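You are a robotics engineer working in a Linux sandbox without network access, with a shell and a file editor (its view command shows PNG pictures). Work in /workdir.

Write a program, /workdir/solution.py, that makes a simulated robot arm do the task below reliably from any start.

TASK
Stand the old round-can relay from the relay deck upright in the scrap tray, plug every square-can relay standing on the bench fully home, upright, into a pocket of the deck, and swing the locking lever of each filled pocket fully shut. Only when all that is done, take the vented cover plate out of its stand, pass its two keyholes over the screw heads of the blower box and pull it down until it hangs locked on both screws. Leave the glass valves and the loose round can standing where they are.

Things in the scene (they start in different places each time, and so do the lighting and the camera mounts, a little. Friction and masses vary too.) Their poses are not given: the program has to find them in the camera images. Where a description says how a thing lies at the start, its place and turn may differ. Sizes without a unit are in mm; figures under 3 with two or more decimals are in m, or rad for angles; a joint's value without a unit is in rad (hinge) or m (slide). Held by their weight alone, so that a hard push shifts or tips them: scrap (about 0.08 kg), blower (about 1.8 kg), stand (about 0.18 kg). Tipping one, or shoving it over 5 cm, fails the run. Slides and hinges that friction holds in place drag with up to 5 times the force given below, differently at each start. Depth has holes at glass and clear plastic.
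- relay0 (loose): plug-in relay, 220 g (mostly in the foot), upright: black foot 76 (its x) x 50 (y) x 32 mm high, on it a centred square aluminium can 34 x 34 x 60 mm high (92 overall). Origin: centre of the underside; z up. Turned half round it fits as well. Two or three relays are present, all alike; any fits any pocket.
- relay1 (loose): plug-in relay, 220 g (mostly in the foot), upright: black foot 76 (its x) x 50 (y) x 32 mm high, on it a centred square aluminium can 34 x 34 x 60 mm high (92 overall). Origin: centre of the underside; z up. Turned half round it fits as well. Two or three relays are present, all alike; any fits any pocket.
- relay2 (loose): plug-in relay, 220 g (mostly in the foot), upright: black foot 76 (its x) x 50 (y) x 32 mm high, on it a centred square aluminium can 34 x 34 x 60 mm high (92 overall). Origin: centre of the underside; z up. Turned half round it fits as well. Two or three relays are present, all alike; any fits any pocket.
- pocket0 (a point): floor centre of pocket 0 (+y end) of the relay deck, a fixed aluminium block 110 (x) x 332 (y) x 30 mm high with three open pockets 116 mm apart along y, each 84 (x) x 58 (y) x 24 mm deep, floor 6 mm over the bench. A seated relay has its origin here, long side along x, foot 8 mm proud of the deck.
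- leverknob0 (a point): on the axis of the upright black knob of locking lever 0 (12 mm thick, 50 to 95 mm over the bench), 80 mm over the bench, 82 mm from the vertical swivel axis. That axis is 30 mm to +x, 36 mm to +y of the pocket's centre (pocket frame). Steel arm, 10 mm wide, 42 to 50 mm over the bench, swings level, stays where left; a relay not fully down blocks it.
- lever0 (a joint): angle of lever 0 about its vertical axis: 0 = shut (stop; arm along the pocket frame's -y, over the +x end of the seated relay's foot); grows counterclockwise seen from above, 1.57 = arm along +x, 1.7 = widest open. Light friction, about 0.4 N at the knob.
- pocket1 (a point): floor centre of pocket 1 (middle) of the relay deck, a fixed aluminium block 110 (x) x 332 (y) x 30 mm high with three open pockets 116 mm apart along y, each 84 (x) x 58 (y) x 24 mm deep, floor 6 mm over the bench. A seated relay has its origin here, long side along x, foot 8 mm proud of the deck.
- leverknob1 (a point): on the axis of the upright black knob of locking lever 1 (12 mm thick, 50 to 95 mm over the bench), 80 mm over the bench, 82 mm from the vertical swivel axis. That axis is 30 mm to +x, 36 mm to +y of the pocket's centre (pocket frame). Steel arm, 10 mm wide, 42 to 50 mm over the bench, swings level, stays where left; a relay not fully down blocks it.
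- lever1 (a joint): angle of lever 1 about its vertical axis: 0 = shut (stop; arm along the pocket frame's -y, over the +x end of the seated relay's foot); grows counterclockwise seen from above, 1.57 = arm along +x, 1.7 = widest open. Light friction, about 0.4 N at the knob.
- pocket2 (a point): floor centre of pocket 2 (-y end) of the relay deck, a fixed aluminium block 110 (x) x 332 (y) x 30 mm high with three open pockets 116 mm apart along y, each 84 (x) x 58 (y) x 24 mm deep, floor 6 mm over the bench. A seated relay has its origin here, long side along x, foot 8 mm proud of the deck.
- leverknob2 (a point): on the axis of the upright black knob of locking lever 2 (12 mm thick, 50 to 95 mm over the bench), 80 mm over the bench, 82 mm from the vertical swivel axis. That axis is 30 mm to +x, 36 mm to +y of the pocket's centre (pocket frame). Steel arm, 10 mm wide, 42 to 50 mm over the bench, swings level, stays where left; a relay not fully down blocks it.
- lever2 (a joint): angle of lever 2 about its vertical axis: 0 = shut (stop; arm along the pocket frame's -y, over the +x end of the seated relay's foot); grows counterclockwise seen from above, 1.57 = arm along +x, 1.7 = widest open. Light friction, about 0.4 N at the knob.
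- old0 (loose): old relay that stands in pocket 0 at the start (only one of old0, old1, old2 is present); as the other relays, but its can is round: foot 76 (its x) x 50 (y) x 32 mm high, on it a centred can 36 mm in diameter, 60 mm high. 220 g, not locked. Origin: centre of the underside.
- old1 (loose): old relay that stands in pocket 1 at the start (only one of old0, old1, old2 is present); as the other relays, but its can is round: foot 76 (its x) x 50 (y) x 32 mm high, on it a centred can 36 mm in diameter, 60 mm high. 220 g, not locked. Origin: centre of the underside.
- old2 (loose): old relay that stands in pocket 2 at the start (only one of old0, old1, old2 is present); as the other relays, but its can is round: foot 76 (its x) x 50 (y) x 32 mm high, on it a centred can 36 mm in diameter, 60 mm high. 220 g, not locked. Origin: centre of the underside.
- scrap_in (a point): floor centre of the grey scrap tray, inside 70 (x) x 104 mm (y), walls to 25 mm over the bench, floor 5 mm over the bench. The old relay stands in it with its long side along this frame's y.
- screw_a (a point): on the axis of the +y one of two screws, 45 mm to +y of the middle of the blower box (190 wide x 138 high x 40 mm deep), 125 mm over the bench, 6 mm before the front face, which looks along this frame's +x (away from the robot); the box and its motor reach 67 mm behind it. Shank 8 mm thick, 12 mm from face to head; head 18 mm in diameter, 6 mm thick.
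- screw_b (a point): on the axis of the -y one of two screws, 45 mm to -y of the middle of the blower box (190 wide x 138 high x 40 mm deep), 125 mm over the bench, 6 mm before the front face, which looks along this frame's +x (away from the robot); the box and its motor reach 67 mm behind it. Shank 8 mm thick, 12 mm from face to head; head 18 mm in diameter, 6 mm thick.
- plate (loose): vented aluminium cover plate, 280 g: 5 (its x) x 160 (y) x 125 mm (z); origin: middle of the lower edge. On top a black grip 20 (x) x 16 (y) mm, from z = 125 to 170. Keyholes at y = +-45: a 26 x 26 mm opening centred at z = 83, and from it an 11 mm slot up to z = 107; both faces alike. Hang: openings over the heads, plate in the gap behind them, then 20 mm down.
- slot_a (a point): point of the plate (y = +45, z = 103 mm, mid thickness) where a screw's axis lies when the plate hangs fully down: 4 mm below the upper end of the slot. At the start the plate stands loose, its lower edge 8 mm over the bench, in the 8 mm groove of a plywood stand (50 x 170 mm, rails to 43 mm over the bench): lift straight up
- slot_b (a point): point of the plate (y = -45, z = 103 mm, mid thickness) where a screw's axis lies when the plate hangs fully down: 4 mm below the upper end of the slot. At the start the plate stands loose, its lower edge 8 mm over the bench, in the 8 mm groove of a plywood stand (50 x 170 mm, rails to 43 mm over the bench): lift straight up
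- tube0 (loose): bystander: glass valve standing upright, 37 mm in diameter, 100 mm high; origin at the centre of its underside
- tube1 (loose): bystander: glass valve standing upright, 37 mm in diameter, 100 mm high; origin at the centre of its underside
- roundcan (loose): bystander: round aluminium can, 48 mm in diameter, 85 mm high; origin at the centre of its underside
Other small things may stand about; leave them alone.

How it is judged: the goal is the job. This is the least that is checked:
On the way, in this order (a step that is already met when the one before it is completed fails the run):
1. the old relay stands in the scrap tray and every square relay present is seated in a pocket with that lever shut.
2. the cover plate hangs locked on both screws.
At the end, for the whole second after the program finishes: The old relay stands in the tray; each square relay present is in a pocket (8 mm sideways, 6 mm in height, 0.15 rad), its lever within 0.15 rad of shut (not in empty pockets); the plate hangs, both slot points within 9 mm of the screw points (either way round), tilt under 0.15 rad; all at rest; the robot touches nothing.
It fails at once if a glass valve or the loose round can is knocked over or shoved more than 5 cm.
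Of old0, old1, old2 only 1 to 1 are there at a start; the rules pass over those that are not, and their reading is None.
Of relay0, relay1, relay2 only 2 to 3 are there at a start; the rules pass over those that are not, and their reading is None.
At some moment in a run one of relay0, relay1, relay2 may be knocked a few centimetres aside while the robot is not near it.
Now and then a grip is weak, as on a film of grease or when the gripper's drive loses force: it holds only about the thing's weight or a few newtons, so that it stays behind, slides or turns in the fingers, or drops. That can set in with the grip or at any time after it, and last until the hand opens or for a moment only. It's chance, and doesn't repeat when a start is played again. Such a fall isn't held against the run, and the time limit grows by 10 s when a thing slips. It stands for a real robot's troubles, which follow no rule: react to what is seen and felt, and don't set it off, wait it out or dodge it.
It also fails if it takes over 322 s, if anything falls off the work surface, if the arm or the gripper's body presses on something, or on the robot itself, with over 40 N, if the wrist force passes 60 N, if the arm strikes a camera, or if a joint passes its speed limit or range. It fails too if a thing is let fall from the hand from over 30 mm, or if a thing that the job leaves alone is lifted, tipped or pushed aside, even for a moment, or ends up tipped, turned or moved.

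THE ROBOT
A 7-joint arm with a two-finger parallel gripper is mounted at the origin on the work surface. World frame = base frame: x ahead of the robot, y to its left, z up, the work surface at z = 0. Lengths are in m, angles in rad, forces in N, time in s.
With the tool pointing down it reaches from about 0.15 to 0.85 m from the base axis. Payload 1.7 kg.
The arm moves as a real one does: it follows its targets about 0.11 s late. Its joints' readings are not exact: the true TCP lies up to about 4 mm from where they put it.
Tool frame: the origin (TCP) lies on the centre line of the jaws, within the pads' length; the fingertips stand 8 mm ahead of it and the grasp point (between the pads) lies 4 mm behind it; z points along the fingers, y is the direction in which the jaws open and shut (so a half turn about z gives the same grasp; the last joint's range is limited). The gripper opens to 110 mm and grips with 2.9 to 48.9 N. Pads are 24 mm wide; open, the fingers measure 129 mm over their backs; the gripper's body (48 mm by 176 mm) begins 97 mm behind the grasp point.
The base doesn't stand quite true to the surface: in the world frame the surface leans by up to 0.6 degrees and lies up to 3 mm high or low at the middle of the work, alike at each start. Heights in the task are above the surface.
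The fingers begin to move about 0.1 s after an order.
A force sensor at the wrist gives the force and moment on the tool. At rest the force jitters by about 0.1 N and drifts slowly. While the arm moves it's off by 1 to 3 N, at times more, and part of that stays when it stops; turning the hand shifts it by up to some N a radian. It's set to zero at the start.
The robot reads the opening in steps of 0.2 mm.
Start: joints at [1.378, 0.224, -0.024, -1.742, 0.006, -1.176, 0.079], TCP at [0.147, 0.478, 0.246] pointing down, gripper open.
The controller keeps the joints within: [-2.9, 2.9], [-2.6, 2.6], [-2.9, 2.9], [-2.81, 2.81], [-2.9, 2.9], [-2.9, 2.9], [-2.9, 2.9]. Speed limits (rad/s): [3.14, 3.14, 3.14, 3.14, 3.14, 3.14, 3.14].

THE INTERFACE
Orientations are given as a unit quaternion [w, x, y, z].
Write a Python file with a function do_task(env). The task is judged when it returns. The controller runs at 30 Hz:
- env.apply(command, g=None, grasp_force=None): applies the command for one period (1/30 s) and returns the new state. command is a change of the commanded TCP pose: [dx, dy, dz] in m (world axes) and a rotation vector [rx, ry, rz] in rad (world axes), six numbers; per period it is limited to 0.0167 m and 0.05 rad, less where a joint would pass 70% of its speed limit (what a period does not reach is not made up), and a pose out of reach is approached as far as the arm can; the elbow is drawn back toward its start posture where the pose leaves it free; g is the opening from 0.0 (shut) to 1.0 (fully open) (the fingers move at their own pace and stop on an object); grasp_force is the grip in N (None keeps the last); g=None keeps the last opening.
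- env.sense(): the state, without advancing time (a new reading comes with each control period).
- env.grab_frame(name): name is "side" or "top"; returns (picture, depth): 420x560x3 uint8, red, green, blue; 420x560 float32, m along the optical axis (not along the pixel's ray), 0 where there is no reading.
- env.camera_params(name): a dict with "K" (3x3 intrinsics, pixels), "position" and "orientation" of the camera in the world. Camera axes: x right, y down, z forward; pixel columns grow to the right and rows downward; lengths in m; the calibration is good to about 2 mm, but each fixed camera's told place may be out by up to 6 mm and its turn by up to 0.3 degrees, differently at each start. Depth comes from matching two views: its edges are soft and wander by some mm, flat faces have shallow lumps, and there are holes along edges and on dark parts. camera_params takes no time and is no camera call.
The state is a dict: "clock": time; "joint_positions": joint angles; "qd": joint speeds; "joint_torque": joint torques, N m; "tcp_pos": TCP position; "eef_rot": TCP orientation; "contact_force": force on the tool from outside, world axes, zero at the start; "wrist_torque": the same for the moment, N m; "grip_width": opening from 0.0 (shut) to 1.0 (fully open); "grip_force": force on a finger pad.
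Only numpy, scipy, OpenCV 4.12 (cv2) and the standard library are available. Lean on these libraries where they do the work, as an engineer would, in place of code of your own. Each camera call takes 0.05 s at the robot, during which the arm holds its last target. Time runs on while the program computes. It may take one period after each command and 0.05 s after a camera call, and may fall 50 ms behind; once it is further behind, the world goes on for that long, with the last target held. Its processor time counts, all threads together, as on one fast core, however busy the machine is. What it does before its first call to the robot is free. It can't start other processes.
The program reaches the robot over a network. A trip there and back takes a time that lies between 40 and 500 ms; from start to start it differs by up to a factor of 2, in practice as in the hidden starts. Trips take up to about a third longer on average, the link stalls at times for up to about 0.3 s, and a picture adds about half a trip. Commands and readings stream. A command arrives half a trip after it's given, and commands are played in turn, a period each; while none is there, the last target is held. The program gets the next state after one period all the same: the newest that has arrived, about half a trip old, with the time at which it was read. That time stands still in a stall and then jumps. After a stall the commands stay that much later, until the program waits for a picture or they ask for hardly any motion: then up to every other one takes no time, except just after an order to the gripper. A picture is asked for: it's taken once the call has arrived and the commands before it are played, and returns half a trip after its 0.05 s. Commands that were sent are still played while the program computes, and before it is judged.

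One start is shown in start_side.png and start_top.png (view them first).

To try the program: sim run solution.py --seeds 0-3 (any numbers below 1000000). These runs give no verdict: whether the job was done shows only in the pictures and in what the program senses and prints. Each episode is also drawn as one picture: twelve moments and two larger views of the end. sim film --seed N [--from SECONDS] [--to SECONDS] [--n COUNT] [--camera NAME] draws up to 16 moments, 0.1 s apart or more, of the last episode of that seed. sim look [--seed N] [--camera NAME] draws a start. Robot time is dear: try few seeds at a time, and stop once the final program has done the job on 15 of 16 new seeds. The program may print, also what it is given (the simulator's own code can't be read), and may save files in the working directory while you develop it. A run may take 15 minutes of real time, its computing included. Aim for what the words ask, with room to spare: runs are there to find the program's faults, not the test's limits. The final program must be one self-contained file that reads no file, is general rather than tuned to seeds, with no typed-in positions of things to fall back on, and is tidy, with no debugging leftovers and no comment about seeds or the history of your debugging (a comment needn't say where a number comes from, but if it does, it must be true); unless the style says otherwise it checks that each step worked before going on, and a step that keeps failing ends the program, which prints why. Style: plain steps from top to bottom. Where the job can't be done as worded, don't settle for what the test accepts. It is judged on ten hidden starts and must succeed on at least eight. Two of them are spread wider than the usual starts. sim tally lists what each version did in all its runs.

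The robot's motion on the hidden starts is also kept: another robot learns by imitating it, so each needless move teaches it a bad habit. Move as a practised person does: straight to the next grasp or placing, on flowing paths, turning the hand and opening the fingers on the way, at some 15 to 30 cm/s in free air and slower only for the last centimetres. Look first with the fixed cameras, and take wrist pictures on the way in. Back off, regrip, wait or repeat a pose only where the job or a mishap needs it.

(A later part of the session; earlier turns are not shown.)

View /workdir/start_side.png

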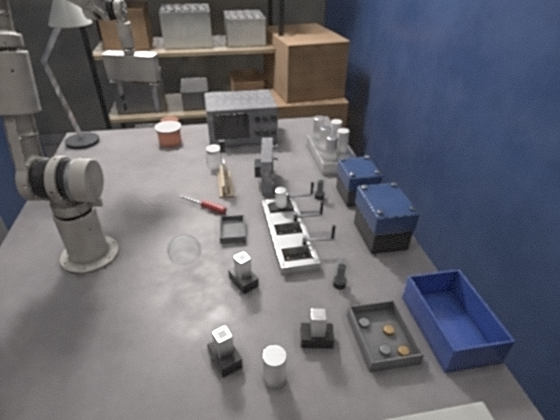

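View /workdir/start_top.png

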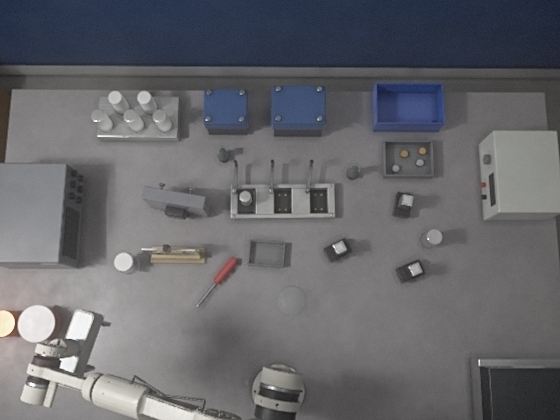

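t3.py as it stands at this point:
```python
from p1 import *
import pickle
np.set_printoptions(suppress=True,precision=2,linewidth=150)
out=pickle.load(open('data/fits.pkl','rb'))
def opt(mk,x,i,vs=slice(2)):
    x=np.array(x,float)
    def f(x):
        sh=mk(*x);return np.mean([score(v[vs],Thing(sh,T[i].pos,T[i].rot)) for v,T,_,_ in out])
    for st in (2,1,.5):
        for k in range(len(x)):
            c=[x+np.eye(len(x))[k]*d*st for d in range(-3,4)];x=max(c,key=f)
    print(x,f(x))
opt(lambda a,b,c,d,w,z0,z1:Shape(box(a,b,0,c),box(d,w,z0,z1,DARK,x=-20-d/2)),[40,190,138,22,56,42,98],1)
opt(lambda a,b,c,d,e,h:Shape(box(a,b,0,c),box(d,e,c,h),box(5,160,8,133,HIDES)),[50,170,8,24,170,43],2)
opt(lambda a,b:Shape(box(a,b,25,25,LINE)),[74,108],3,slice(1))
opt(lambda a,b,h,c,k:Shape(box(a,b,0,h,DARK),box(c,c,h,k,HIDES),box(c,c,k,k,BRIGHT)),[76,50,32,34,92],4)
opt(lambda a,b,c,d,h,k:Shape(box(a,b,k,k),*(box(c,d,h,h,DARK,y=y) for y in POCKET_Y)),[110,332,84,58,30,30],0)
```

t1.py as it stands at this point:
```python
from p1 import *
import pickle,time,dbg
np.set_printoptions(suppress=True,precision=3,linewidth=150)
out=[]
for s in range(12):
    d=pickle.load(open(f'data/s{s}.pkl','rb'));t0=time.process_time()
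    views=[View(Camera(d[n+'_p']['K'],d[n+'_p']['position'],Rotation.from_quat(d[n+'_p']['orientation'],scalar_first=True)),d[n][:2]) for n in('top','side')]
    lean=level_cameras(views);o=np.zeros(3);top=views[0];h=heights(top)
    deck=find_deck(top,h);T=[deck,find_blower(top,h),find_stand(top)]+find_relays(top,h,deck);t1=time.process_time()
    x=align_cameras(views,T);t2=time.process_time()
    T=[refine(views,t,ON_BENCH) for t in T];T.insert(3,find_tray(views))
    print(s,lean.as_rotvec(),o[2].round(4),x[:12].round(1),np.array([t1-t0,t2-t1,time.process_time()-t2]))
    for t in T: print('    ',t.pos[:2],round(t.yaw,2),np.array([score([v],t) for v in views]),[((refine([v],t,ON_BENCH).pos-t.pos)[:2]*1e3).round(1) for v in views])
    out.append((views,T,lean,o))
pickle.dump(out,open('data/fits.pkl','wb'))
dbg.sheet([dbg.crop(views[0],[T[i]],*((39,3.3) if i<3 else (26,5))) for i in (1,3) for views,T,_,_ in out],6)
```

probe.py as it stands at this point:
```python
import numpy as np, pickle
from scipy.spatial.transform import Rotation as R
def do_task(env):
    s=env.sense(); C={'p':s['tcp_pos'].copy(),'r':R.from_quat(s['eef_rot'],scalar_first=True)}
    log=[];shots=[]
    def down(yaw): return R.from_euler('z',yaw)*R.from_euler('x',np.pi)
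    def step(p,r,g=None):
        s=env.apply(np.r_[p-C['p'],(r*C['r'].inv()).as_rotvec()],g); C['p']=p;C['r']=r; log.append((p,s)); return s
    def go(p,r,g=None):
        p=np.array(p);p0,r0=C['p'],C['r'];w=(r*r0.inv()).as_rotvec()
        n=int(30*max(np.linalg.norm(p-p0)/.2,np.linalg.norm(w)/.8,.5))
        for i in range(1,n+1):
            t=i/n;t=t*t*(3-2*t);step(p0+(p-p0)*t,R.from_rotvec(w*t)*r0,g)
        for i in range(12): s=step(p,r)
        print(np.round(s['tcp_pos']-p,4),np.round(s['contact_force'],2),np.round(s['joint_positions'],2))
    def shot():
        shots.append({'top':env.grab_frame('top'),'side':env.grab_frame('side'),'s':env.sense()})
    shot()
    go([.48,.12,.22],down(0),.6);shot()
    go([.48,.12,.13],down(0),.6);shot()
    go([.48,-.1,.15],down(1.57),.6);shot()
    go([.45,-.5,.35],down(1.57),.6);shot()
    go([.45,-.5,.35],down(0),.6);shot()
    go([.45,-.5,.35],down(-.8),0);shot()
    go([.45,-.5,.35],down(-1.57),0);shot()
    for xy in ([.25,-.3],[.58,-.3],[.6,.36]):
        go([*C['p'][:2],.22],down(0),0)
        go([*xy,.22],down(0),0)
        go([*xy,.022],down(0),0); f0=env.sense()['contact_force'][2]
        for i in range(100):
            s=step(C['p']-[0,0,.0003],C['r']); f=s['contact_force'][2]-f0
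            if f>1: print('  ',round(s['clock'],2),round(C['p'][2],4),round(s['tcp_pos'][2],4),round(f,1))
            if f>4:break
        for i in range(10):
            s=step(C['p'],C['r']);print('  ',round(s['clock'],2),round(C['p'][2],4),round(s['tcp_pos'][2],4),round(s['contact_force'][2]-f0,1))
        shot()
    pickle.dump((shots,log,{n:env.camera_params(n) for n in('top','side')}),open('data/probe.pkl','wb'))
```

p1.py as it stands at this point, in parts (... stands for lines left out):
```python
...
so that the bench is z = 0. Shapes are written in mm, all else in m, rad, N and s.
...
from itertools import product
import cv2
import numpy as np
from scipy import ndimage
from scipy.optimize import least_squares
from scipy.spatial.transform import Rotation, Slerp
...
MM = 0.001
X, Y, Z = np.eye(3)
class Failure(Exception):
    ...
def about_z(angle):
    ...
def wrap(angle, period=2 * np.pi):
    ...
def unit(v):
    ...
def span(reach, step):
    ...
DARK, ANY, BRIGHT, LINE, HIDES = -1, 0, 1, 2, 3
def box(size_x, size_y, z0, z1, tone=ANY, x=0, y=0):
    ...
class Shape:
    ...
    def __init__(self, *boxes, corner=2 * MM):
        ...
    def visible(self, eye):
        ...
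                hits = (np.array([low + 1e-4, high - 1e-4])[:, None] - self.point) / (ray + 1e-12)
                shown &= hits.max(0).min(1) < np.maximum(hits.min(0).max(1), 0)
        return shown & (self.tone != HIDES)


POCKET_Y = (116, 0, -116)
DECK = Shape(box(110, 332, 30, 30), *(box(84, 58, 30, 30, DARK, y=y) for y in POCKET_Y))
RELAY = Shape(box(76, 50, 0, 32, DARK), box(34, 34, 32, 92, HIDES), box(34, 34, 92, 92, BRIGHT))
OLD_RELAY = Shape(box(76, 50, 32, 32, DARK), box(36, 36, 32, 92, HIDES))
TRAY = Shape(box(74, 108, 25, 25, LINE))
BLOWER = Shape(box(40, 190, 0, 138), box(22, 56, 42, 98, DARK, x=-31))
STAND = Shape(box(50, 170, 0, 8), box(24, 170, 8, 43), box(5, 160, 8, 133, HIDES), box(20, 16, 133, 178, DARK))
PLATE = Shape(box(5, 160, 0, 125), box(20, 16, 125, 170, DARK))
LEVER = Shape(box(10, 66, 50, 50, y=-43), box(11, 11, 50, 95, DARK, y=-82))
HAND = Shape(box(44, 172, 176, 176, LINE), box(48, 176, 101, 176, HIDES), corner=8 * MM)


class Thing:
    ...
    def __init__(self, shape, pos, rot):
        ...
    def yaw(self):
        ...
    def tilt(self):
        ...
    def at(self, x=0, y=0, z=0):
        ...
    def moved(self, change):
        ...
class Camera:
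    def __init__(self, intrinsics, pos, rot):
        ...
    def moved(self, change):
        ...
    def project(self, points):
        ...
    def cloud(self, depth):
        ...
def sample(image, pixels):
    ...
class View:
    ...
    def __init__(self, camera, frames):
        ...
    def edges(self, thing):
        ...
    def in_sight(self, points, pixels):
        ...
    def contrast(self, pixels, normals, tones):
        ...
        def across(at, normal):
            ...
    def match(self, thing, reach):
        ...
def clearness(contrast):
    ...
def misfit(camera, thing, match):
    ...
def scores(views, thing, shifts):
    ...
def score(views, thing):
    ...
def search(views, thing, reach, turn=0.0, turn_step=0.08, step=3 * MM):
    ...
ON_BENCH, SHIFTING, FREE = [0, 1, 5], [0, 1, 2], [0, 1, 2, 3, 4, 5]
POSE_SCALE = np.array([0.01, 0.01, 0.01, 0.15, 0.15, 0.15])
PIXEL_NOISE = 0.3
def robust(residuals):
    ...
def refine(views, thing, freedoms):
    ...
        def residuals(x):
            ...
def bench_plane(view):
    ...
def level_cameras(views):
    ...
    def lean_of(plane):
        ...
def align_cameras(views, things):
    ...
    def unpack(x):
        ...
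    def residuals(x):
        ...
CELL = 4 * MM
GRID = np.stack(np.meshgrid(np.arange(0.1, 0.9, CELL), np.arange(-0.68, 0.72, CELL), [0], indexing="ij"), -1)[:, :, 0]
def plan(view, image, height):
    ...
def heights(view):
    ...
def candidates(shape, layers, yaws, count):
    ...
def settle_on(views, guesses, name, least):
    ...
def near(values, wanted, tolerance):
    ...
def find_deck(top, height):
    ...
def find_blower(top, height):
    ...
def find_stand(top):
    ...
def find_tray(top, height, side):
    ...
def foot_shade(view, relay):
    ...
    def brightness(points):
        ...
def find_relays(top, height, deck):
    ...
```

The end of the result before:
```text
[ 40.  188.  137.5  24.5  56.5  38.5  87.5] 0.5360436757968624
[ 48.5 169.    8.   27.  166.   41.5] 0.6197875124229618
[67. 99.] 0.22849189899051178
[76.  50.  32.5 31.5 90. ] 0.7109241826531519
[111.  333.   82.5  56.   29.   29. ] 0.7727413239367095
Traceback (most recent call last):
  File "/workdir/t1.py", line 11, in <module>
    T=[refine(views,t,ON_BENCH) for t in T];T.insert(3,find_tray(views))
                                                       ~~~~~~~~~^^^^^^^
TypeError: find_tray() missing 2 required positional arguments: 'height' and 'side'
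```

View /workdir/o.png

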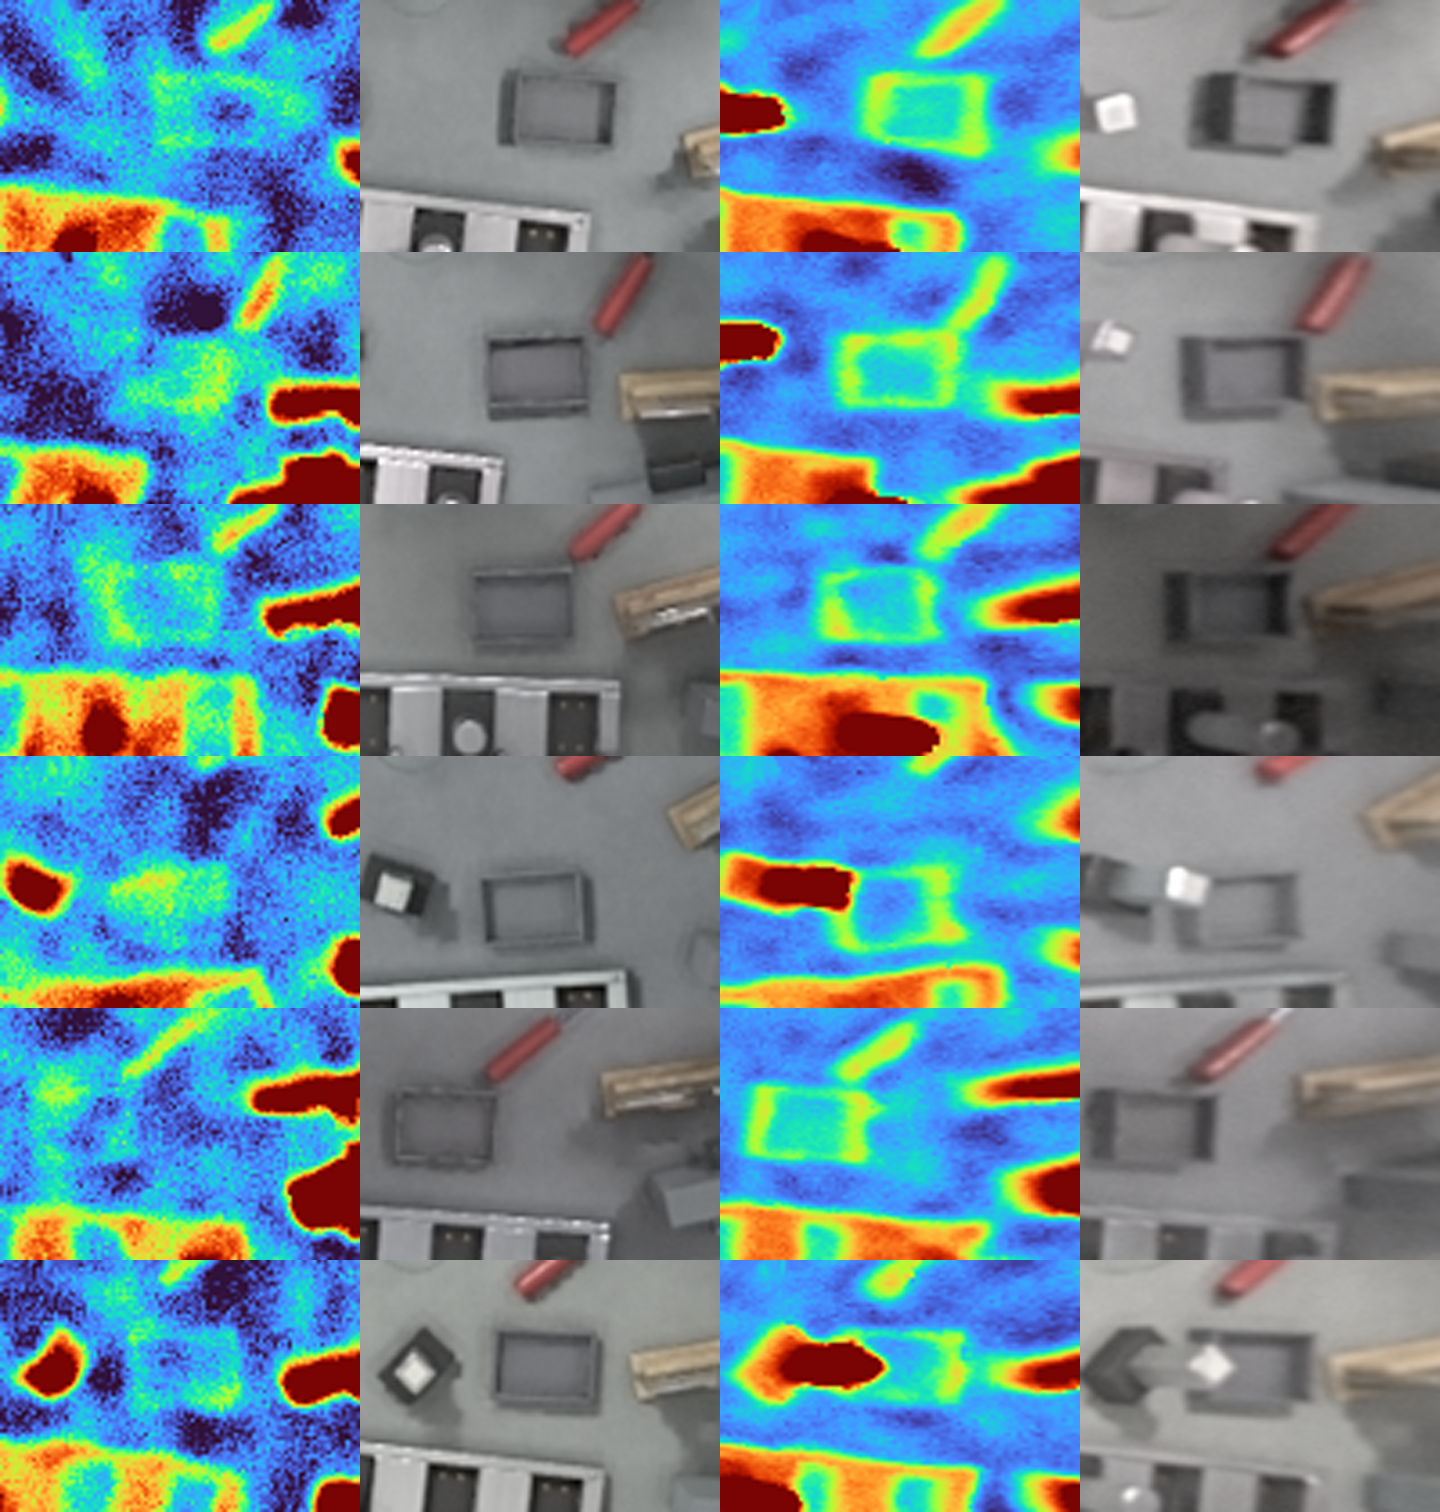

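```bash
cd /workdir; export OMP_NUM_THREADS=1; sed -i 's/find_tray(views)/find_tray(top,h,views[1])/' t1.py
sed -i 's/box(22, 56, 42, 98, DARK, x=-31)/box(25, 56, 38, 88, DARK, x=-32.5)/; s/box(24, 170, 8, 43)/box(28, 168, 8, 43)/; s/box(34, 34, 32, 92, HIDES), box(34, 34, 92, 92, BRIGHT)/box(34, 34, 32, 91, HIDES), box(32, 32, 91, 91, BRIGHT)/' p1.py
python3 t1.py | grep -v cand | grep -A4 '^[0-9]' | cut -c1-130; python3 t3.py
cat > t4.py <<'E'
from p1 import *
import pickle,dbg
np.set_printoptions(suppress=True,precision=2,linewidth=150)
views,T,lean,_=pickle.load(open('data/fits.pkl','rb'))[1]
sh,_,_=pickle.load(open('data/probe.pkl','rb'))
V=[[View(v.camera,[s[n]]) for v,n in zip(views,('top','side'))] for s in sh]
told=[(lean.inv().apply(s['s']['tcp_pos']),lean.inv()*Rotation.from_quat(s['s']['eef_rot'],scalar_first=True)*Rotation.from_rotvec(np.pi*X)) for s in sh]
mk=lambda a,b,h:Shape(box(a,b,h,h,LINE),box(40,40,h,h+120,HIDES),corner=8*MM)
x=np.array([44,172,176.])
for it in range(3):
    H=[refine(v,search(v,Thing(mk(*x),*t),(15,15,12)),SHIFTING) for v,t in zip(V,told)]
    def f(x):
        s=mk(*x);return np.mean([score(v,Thing(s,h.pos,h.rot)) for v,h in zip(V,H)])
    for k in (0,1): x=max([x+np.eye(3)[k]*d*.5 for d in range(-6,7)],key=f)
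    print(x,f(x))
for v,h,t in zip(V,H,told): print(t[0],(h.pos-t[0])*1e3,round(h.pos[2]*1e3,1),np.array([score([w],h) for w in v]),(refine(v,h,FREE).rot*h.rot.inv()).as_rotvec()*100)
dbg.sheet([dbg.crop(v[i],[h],44,3) for i in (0,1) for v,h in list(zip(V,H))+[(V[0],H[0])]],6,'o2.png')
E
python3 t4.py
```

View /workdir/o.png

View /workdir/o2.png

```text
0 [0.008 0.008 0.   ] 0.0 [ 0.1 -0.2  0.6  0.8 -0.1  0.4 -0.3 -0.3 -0.4 -0.1  0.2 -0.3] [0.588 0.134 0.228]
     [ 0.572 -0.017] -0.12 [0.855 0.784] [array([0.1, 0. ]), array([-0.3, -0.3])]
     [0.521 0.43 ] 0.15 [0.593 0.676] [array([-0.1,  0. ]), array([ 0.1, -1. ])]
     [0.456 0.35 ] 0.24 [0.667 0.663] [array([ 0.1, -0. ]), array([-0.1, -0.1])]
     [ 0.71  -0.444] 0.0 [0.315 0.026] [array([-0.,  0.]), array([3.6, 0.1])]
--
1 [0.008 0.006 0.   ] 0.0 [ 0.8  0.3  2.1 -0.5  0.7  0.1 -1.3 -0.   2.5 -1.6  0.5  0.9] [0.596 0.179 0.221]
     [0.547 0.1  ] 0.11 [0.848 0.65 ] [array([0.1, 0. ]), array([-0.2, -1.8])]
     [0.466 0.435] 0.41 [0.555 0.691] [array([-0.2,  0. ]), array([0.2, 0.1])]
     [0.391 0.253] 0.44 [0.666 0.674] [array([-0. ,  0.1]), array([ 0.2, -0.5])]
     [ 0.723 -0.373] -1.57 [0.349 0.009] [array([-0., -0.]), array([ 4.6, -4. ])]
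--
2 [0.007 0.001 0.   ] 0.0 [-0.2  0.5  0.6 -0.  -0.5  0.9  0.  -1.   1.3 -0.5  0.8 -0.9] [0.612 0.164 0.238]
     [0.565 0.085] -0.1 [0.84  0.621] [array([ 0.2, -0.2]), array([-2.3,  3.6])]
     [0.523 0.42 ] 0.11 [0.617 0.683] [array([0. , 0.1]), array([ 0. , -0.1])]
     [0.402 0.319] -0.37 [0.69  0.717] [array([-0.1,  0.1]), array([ 0.1, -0.7])]
     [0.424 0.075] -0.03 [0.252 0.149] [array([0., 0.]), array([0.9, 5.3])]
--
3 [0.002 0.004 0.   ] 0.0 [-0.5  0.2 -0.6  1.4 -1.8  0.5 -0.4 -1.5  1.6 -0.4 -0.5 -0.3] [0.644 0.165 0.244]
     [ 0.538 -0.11 ] 0.02 [0.825 0.83 ] [array([-0. ,  0.2]), array([-0.3, -0.9])]
     [0.568 0.327] -0.09 [0.598 0.68 ] [array([0.5, 0.4]), array([-0.3, -1.1])]
     [0.462 0.359] -0.07 [0.559 0.534] [array([ 0. , -0.3]), array([ 0.1, -2.5])]
     [ 0.735 -0.38 ] 1.58 [0.324 0.158] [array([-0., -0.]), array([0.4, 8.4])]
--
4 [0.006 0.005 0.   ] 0.0 [ 0.5 -0.2  2.1 -0.4  0.5  1.6 -0.8  0.5  0.8  0.2  2.8 -1.1] [0.598 0.205 0.244]
     [ 0.565 -0.115] -0.1 [0.889 0.663] [array([-0.2, -0. ]), array([0.3, 0.2])]
     [0.568 0.247] 0.19 [0.506 0.532] [array([ 0.2, -0.1]), array([-0.1, -0.8])]
     [0.456 0.275] 0.06 [0.581 0.608] [array([0.1, 0.2]), array([ 0., -2.])]
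     [ 0.558 -0.232] 1.48 [0.325 0.228] [array([0.1, 0.1]), array([1.1, 0.9])]
--
5 [0.007 0.004 0.   ] 0.0 [-0.1 -0.2  0.9 -0.1 -1.4  1.7 -0.9  0.1  1.5 -3.   0.1 -1.1] [0.599 0.171 0.233]
     [0.546 0.039] 0.09 [0.825 0.802] [array([ 0.2, -0. ]), array([-0.2,  0.1])]
     [0.486 0.398] 0.56 [0.506 0.607] [array([ 0.5, -0.3]), array([-0.6,  0.9])]
     [0.423 0.228] -0.08 [0.646 0.599] [array([-0.4,  0. ]), array([ 0.5, -1.9])]
     [ 0.729 -0.378] -1.57 [0.335 0.024] [array([-0., -0.]), array([3.5, 1.1])]
--
6 [0.003 0.002 0.   ] 0.0 [ 0.4  0.2  1.7  0.8  0.8 -0.5 -0.3 -0.9  1.9 -1.3  1.   0.7] [0.579 0.184 0.233]
     [0.545 0.019] -0.03 [0.83  0.483] [array([-0.2,  0. ]), array([ 0.7, -0. ])]
     [0.534 0.355] -0.18 [0.475 0.506] [array([0.2, 0.3]), array([-0.2, -0.8])]
     [0.405 0.265] 0.26 [0.528 0.465] [array([ 0.3, -0.5]), array([-1. ,  2.9])]
     [0.412 0.07 ] 0.05 [0.254 0.083] [array([ 0.2, -3. ]), array([-2.3, 12.7])]
--
7 [0.005 0.005 0.   ] 0.0 [-0.2  0.1  0.8  0.8 -0.7  0.5 -0.3 -1.   0.9 -0.8 -0.6 -0.4] [0.555 0.179 0.223]
     [ 0.505 -0.108] 0.1 [0.863 0.718] [array([ 0., -0.]), array([-0.1,  0.1])]
     [0.541 0.32 ] -0.43 [0.584 0.584] [array([0.4, 0.3]), array([-0.1,  0. ])]
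     [0.413 0.393] 0.04 [0.582 0.517] [array([-0. ,  0.2]), array([ 0.2, -2.7])]
     [ 0.739 -0.377] -1.57 [0.356 0.002] [array([0., 0.]), array([ 4.5, -6.3])]
--
8 [0.005 0.007 0.   ] 0.0 [-0.2  0.7  0.9  0.4 -0.7  0.5 -0.2 -1.7  0.4  0.4  0.9 -0.3] [0.59  0.153 0.238]
     [0.602 0.03 ] 0.07 [0.888 0.678] [array([-0.1,  0.1]), array([ 0.3, -1. ])]
     [0.536 0.365] -0.21 [0.476 0.583] [array([0.6, 0.7]), array([-0.3,  0.1])]
     [0.343 0.328] 0.49 [0.59  0.562] [array([0.1, 0.1]), array([ 0.3, -1.5])]
     [ 0.736 -0.387] -1.57 [0.344 0.077] [array([-0., -0.]), array([ 2.6, -4.5])]
--
9 [0.007 0.006 0.   ] 0.0 [-0.6  0.   0.3 -0.6 -0.3  1.2  0.8  0.3  2.8 -3.1 -1.3 -1.9] [0.594 0.197 0.223]
     [ 0.581 -0.036] 0.07 [0.817 0.777] [array([0.2, 0.1]), array([-0.5, -0.3])]
     [0.549 0.408] 0.46 [0.56  0.624] [array([ 0.2, -0.1]), array([-0.2, -0. ])]
     [0.502 0.326] 0.42 [0.734 0.711] [array([-0.5,  0.4]), array([ 1.9, -1.1])]
     [ 0.734 -0.375] -1.58 [0.355 0.022] [array([ 0., -0.]), array([ 3.2, -5.6])]
--
10 [0.009 0.004 0.   ] 0.0 [ 0.2  0.3  1.6  0.3 -0.7  1.3 -1.5 -1.  -0.5 -0.3  1.2 -0.3] [0.568 0.214 0.24 ]
     [0.581 0.005] -0.07 [0.829 0.628] [array([-0.,  0.]), array([-0.1, -0.3])]
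     [0.484 0.317] 0.23 [0.545 0.588] [array([0. , 0.1]), array([-0. , -0.5])]
     [0.385 0.255] 0.17 [0.543 0.578] [array([ 1.2, -0.5]), array([ 1.4, -0.8])]
     [ 0.578 -0.119] 1.49 [0.314 0.089] [array([0.1, 0. ]), array([-2.8,  5.4])]
--
11 [0.006 0.008 0.   ] 0.0 [ 0.3  0.4  1.8 -0.6  0.4  0.6 -0.5 -0.4  0.6 -2.1  2.9 -0.2] [0.598 0.16  0.229]
     [ 0.566 -0.002] -0.11 [0.858 0.585] [array([-0.1,  0. ]), array([0.2, 0. ])]
     [0.565 0.342] -0.08 [0.521 0.621] [array([0.1, 0.5]), array([-0.3,  0.3])]
     [0.417 0.288] 0.17 [0.607 0.571] [array([-0.1,  0.3]), array([ 0.2, -1.1])]
     [ 0.733 -0.383] -1.56 [0.268 0.049] [array([0., 0.]), array([ 2.6, -2.2])]
[ 39.  188.5 138.   25.5  56.   37.5  90. ] 0.5799753964223658
[ 49.  169.    8.   26.5 166.   40.5] 0.6263409246863401
[ 75. 109.] 0.3184586087862651
[76.  50.  32.  32.  90.5] 0.7508263120844129
[111.  333.   82.5  56.   28.5  29. ] 0.7716096906341464
[ 45. 172. 176.] 0.4761288703538366
[ 46.  171.5 176. ] 0.4969614867008931
[ 46.  171.5 176. ] 0.481706299956058
[0.15 0.48 0.24] [-7.4  14.17  2.11] 245.2 [0.56 0.15] [3.57 0.73 0.47]
[0.48 0.12 0.22] [-8.42  8.74 31.73] 254.2 [0.51 0.52] [-10.11   0.89  -2.93]
[0.48 0.12 0.13] [-5.37 10.59 15.04] 147.6 [0.52 0.78] [ 0.85 -2.14 -1.36]
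[ 0.48 -0.1   0.15] [-3.48  9.37 15.38] 169.5 [0.53 0.75] [-0.59 -0.37 -0.52]
[ 0.45 -0.5   0.36] [-1.84  0.07 -4.85] 352.2 [0.56 0.3 ] [2.04 0.06 0.37]
[ 0.45 -0.5   0.36] [-0.62  7.59  7.5 ] 364.8 [0.3  0.37] [ -6.74 -18.48   1.04]
[ 0.45 -0.5   0.36] [-2.65  8.5  16.23] 373.5 [0.54 0.73] [ 0.54 -1.36 -0.72]
[ 0.45 -0.5   0.36] [-4.1  16.5  12.33] 369.6 [0.2  0.65] [ 0.63 -1.01 -0.99]
[ 0.25 -0.3   0.01] [-2.65  8.51 11.75] 25.4 [0.36 0.2 ] [-9.74 -1.78  1.1 ]
[ 0.58 -0.3   0.01] [-1.24  9.58 10.23] 23.3 [0.26 0.45] [ 1.32 -5.31  1.27]
[0.6  0.36 0.01] [-7.15 11.   14.57] 25.6 [0.66 0.64] [ 8.61 -4.6   1.77]
```

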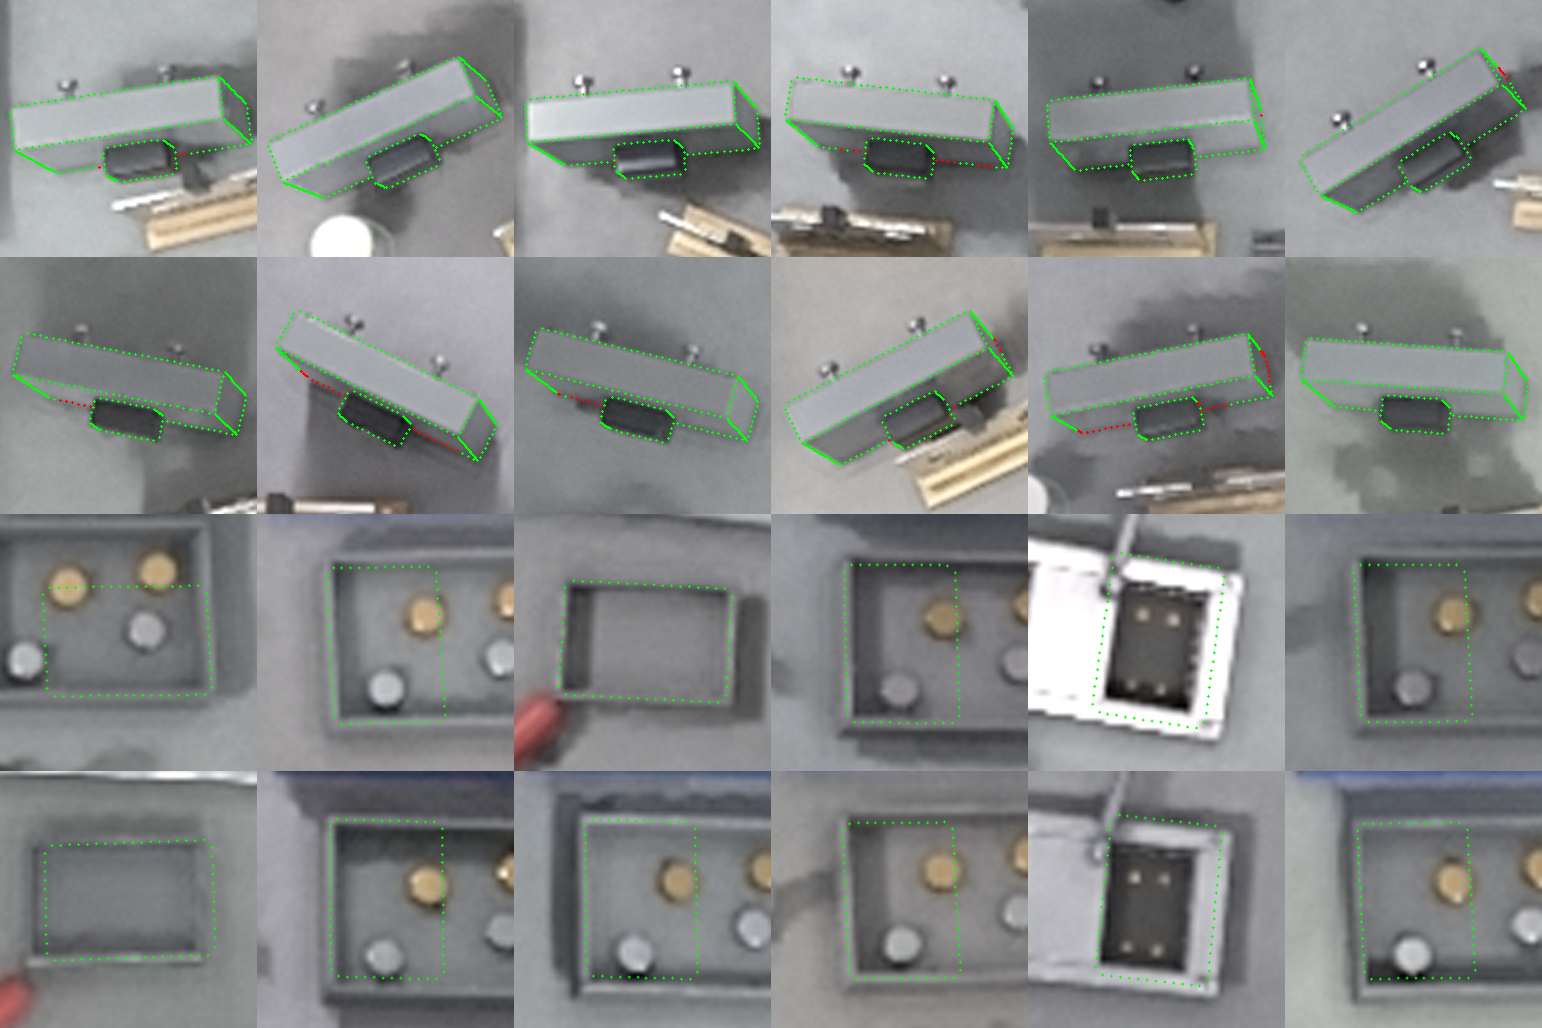

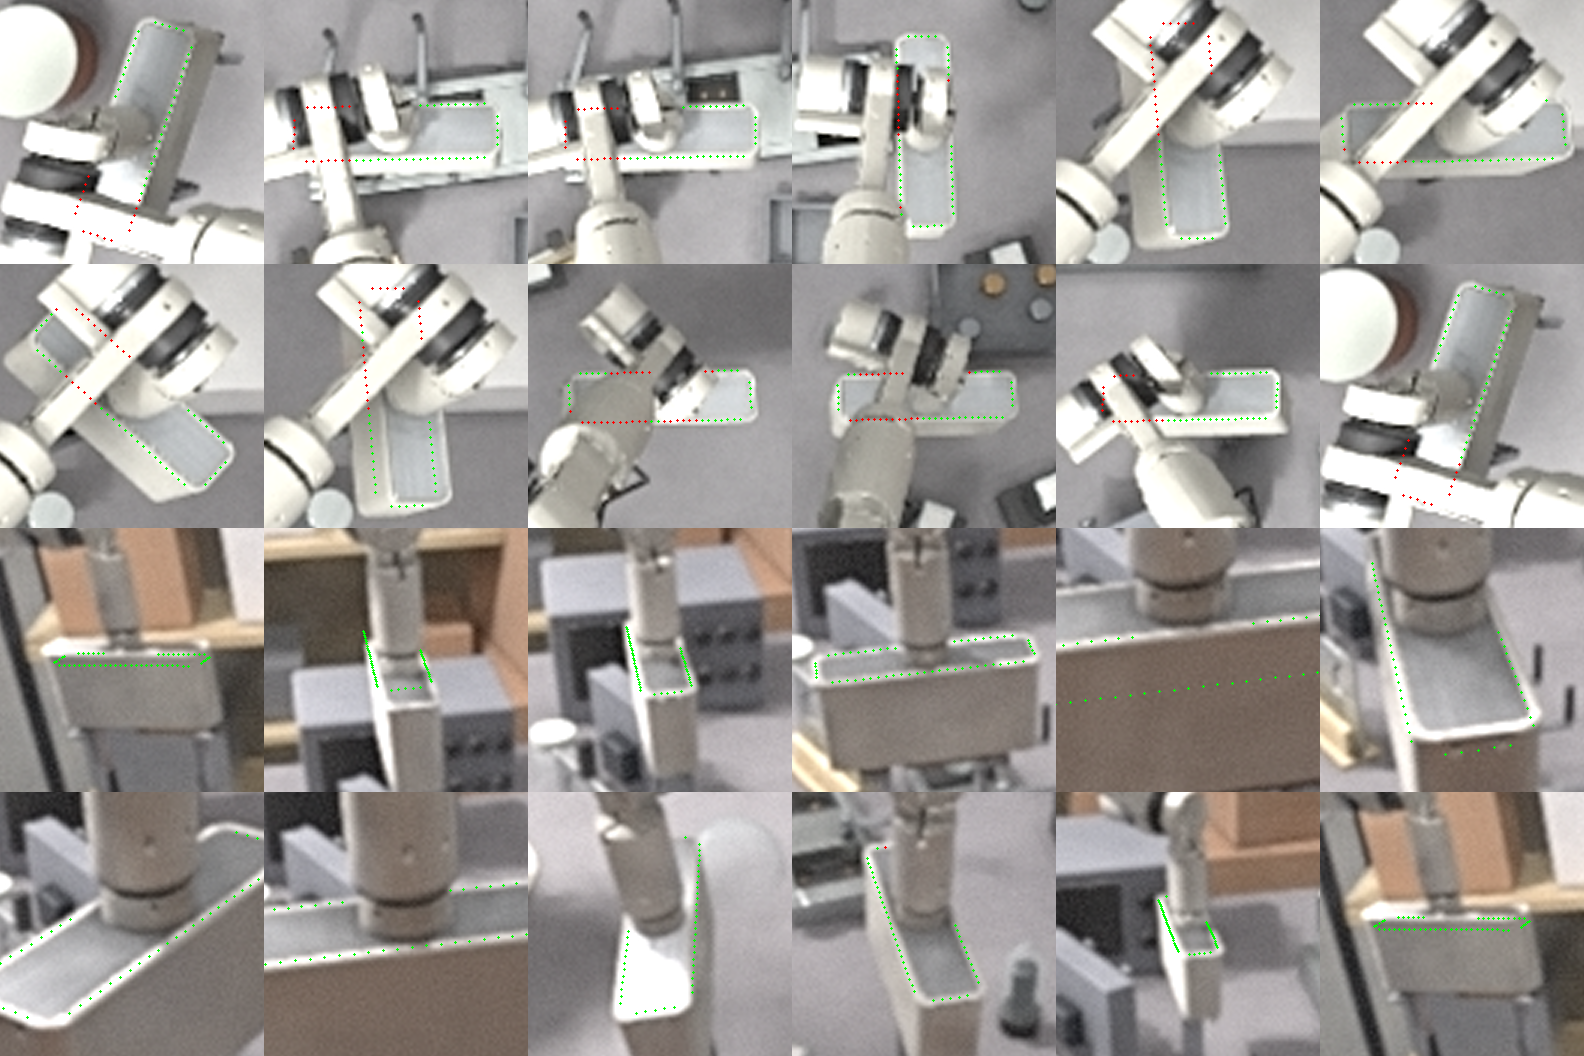

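```bash
cd /workdir; export OMP_NUM_THREADS=1; cat > t5.py <<'E'
from p1 import *
import pickle,dbg
np.set_printoptions(suppress=True,precision=3,linewidth=170)
out=pickle.load(open('data/fits.pkl','rb'));ims=[];hs=[];cs=[]
for (top,side),T,_,_ in out:
    hh=heights(side)
    ring = [(88, 122, 0, 3), (60, 88, 0, -1.5), (124, 164, 0, -1.5)]
    layers = [(plan(side, near(hh, 17, 10), 20), ring),(plan(top, heights(top) > 20, 25), [(90, 124, 0, -1)])]
    c=candidates(TRAY, layers, span(1.5, 0.15), 4)
    print([(*t.pos[:2].round(3).tolist(),round(float(t.yaw),2)) for t in c])
    t=min(c,key=lambda t:np.linalg.norm(t.pos-[.42,.06,0]))
    g=np.stack(np.meshgrid(span(.08,.0006),span(.08,.0006),[.025],indexing='ij'),-1)[:,:,0]
    P=t.pos+t.rot.apply(g.reshape(-1,3)).reshape(g.shape)
    im=sample(top.grey,top.camera.project(P));im=np.clip((im/np.median(im)-1)*250+128,0,255).astype(np.uint8);im=cv2.cvtColor(im,cv2.COLOR_GRAY2BGR)
    for a,b in product((-1,1),(-1,1)): cv2.circle(im,(133+a*90,133+b*62),2,(0,255,0),-1)
    ims.append(im)
dbg.sheet(ims,6)
E
python3 t5.py
cat > t4.py <<'E'
from p1 import *
import pickle,dbg
np.set_printoptions(suppress=True,precision=2,linewidth=150)
views,T,lean,_=pickle.load(open('data/fits.pkl','rb'))[1]
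sh,_,_=pickle.load(open('data/probe.pkl','rb'))
V=[[View(v.camera,[s[n]]) for v,n in zip(views,('top','side'))] for s in sh]
told=[(lean.inv().apply(s['s']['tcp_pos']),lean.inv()*Rotation.from_quat(s['s']['eef_rot'],scalar_first=True)*Rotation.from_rotvec(np.pi*X)) for s in sh]
def mk(a,b,h,c,d,z):
    s=Shape(box(a,b,h,h,LINE),box(48,48,h,h+120,HIDES),box(c,d,z,h-3),corner=8*MM)
    s.tone[(s.tone==ANY)&(s.point[:,2]>(h-4)*MM)]=HIDES
    return s
x=np.array([48,176,190.,50,178,104])
for it in range(4):
    H=[refine(v,search(v,Thing(mk(*x),t[0]+[-.004,.009,0],t[1]),(6,6,6),step=.002),SHIFTING) for v,t in zip(V,told)]
    def f(x):
        s=mk(*x);return np.mean([score(v,Thing(s,h.pos,h.rot)) for v,h in zip(V,H)])
    for k in (0,1,3,4,5): x=max([x+np.eye(6)[k]*d*.5 for d in range(-10,11)],key=f)
    print(x,f(x))
for v,h,t in zip(V,H,told): print(t[0],(h.pos-t[0])*1e3,round(h.pos[2]*1e3,1),np.array([score([w],h) for w in v]),(refine(v,h,FREE).rot*h.rot.inv()).as_rotvec()*100)
dbg.sheet([dbg.crop(v[i],[h],*((88,1.5) if i and 4<=k<8 else (44,3))) for i in (0,1) for k,(v,h) in enumerate(list(zip(V,H))+[(V[0],H[0])])],6,'o2.png')
E
python3 t4.py
```

View /workdir/o.png

View /workdir/o2.png

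```text
[(0.424, 0.128, -0.15), (0.736, -0.384, -1.5), (0.344, 0.604, -0.15), (0.712, -0.444, 0.0)]
[(0.416, -0.008, -0.15), (0.712, -0.44, 0.0), (0.36, 0.584, -0.15), (0.728, -0.376, 1.5)]
[(0.424, 0.072, 0.15), (0.72, -0.444, 0.0), (0.384, 0.172, 0.9), (0.336, 0.536, 0.0)]
[(0.428, 0.136, -0.15), (0.716, -0.448, 0.0), (0.744, -0.372, 1.5), (0.608, 0.556, -0.15)]
[(0.428, 0.096, 0.15), (0.728, -0.38, -1.5), (0.704, -0.44, 0.0), (0.78, 0.28, -0.3)]
[(0.424, 0.02, 0.0), (0.732, -0.38, -1.5), (0.716, -0.448, 0.0), (0.324, 0.548, 0.15)]
[(0.412, 0.076, -0.15), (0.468, 0.588, 1.5), (0.736, -0.384, 1.5), (0.728, -0.464, -1.5)]
[(0.396, 0.136, -0.15), (0.716, -0.444, 0.0), (0.508, 0.576, -0.3), (0.74, -0.38, 1.5)]
[(0.468, 0.092, 0.15), (0.728, -0.388, -1.5), (0.712, -0.452, 0.0), (0.612, -0.1, -1.5)]
[(0.448, 0.108, -0.15), (0.736, -0.376, -1.5), (0.72, -0.44, 0.0), (0.428, 0.568, 0.0)]
[(0.428, -0.004, -0.15), (0.568, -0.128, 1.5), (0.708, -0.44, 0.0), (0.724, -0.376, -1.5)]
[(0.708, -0.448, 0.0), (0.732, -0.38, -1.5), (0.412, 0.104, -0.15), (0.336, 0.14, -0.9)]
[ 46.5 174.5 190.   46.5 175.5 105.5] 0.5398564406014708
[ 46.  174.  190.   44.  173.5 106. ] 0.5959852740754784
[ 46.  174.  190.   43.5 172.5 106. ] 0.6177693986390355
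[ 46.  174.  190.   44.  172.  106.5] 0.6187424853712948
[0.15 0.48 0.24] [-7.61  9.35  4.99] 248.1 [0.57 0.45] [ 2.63 -0.01  1.6 ]
[0.48 0.12 0.22] [-6.01 13.96  1.83] 224.3 [0.59 0.71] [3.29 1.02 0.86]
[0.48 0.12 0.13] [-5.33 14.48 -0.25] 132.3 [0.67 0.72] [ 2.99 -1.11  2.68]
[ 0.48 -0.1   0.15] [-2.35 10.26  1.23] 155.4 [0.55 0.71] [ 0.71 -0.11  0.31]
[ 0.45 -0.5   0.36] [-1.52  7.69  3.33] 360.4 [0.61 0.74] [-0.4  -0.53  0.08]
[ 0.45 -0.5   0.36] [-1.97  7.58  2.95] 360.2 [0.57 0.62] [-0.52  0.34  1.48]
[ 0.45 -0.5   0.36] [-1.61  8.17  2.8 ] 360.1 [0.66 0.65] [-0.94 -0.87  0.69]
[ 0.45 -0.5   0.36] [-1.63  7.88  3.21] 360.5 [0.59 0.72] [-0.6  -0.49  0.08]
[ 0.25 -0.3   0.01] [-4.57  7.71 -2.26] 11.4 [0.48 0.42] [-2.91  1.96  0.51]
[ 0.58 -0.3   0.01] [-1.52  7.96 -1.31] 11.8 [0.47 0.65] [-0.72  0.2  -0.02]
[0.6  0.36 0.01] [-6.31 11.91 -0.17] 10.8 [0.69 0.67] [0.43 0.16 0.96]
```

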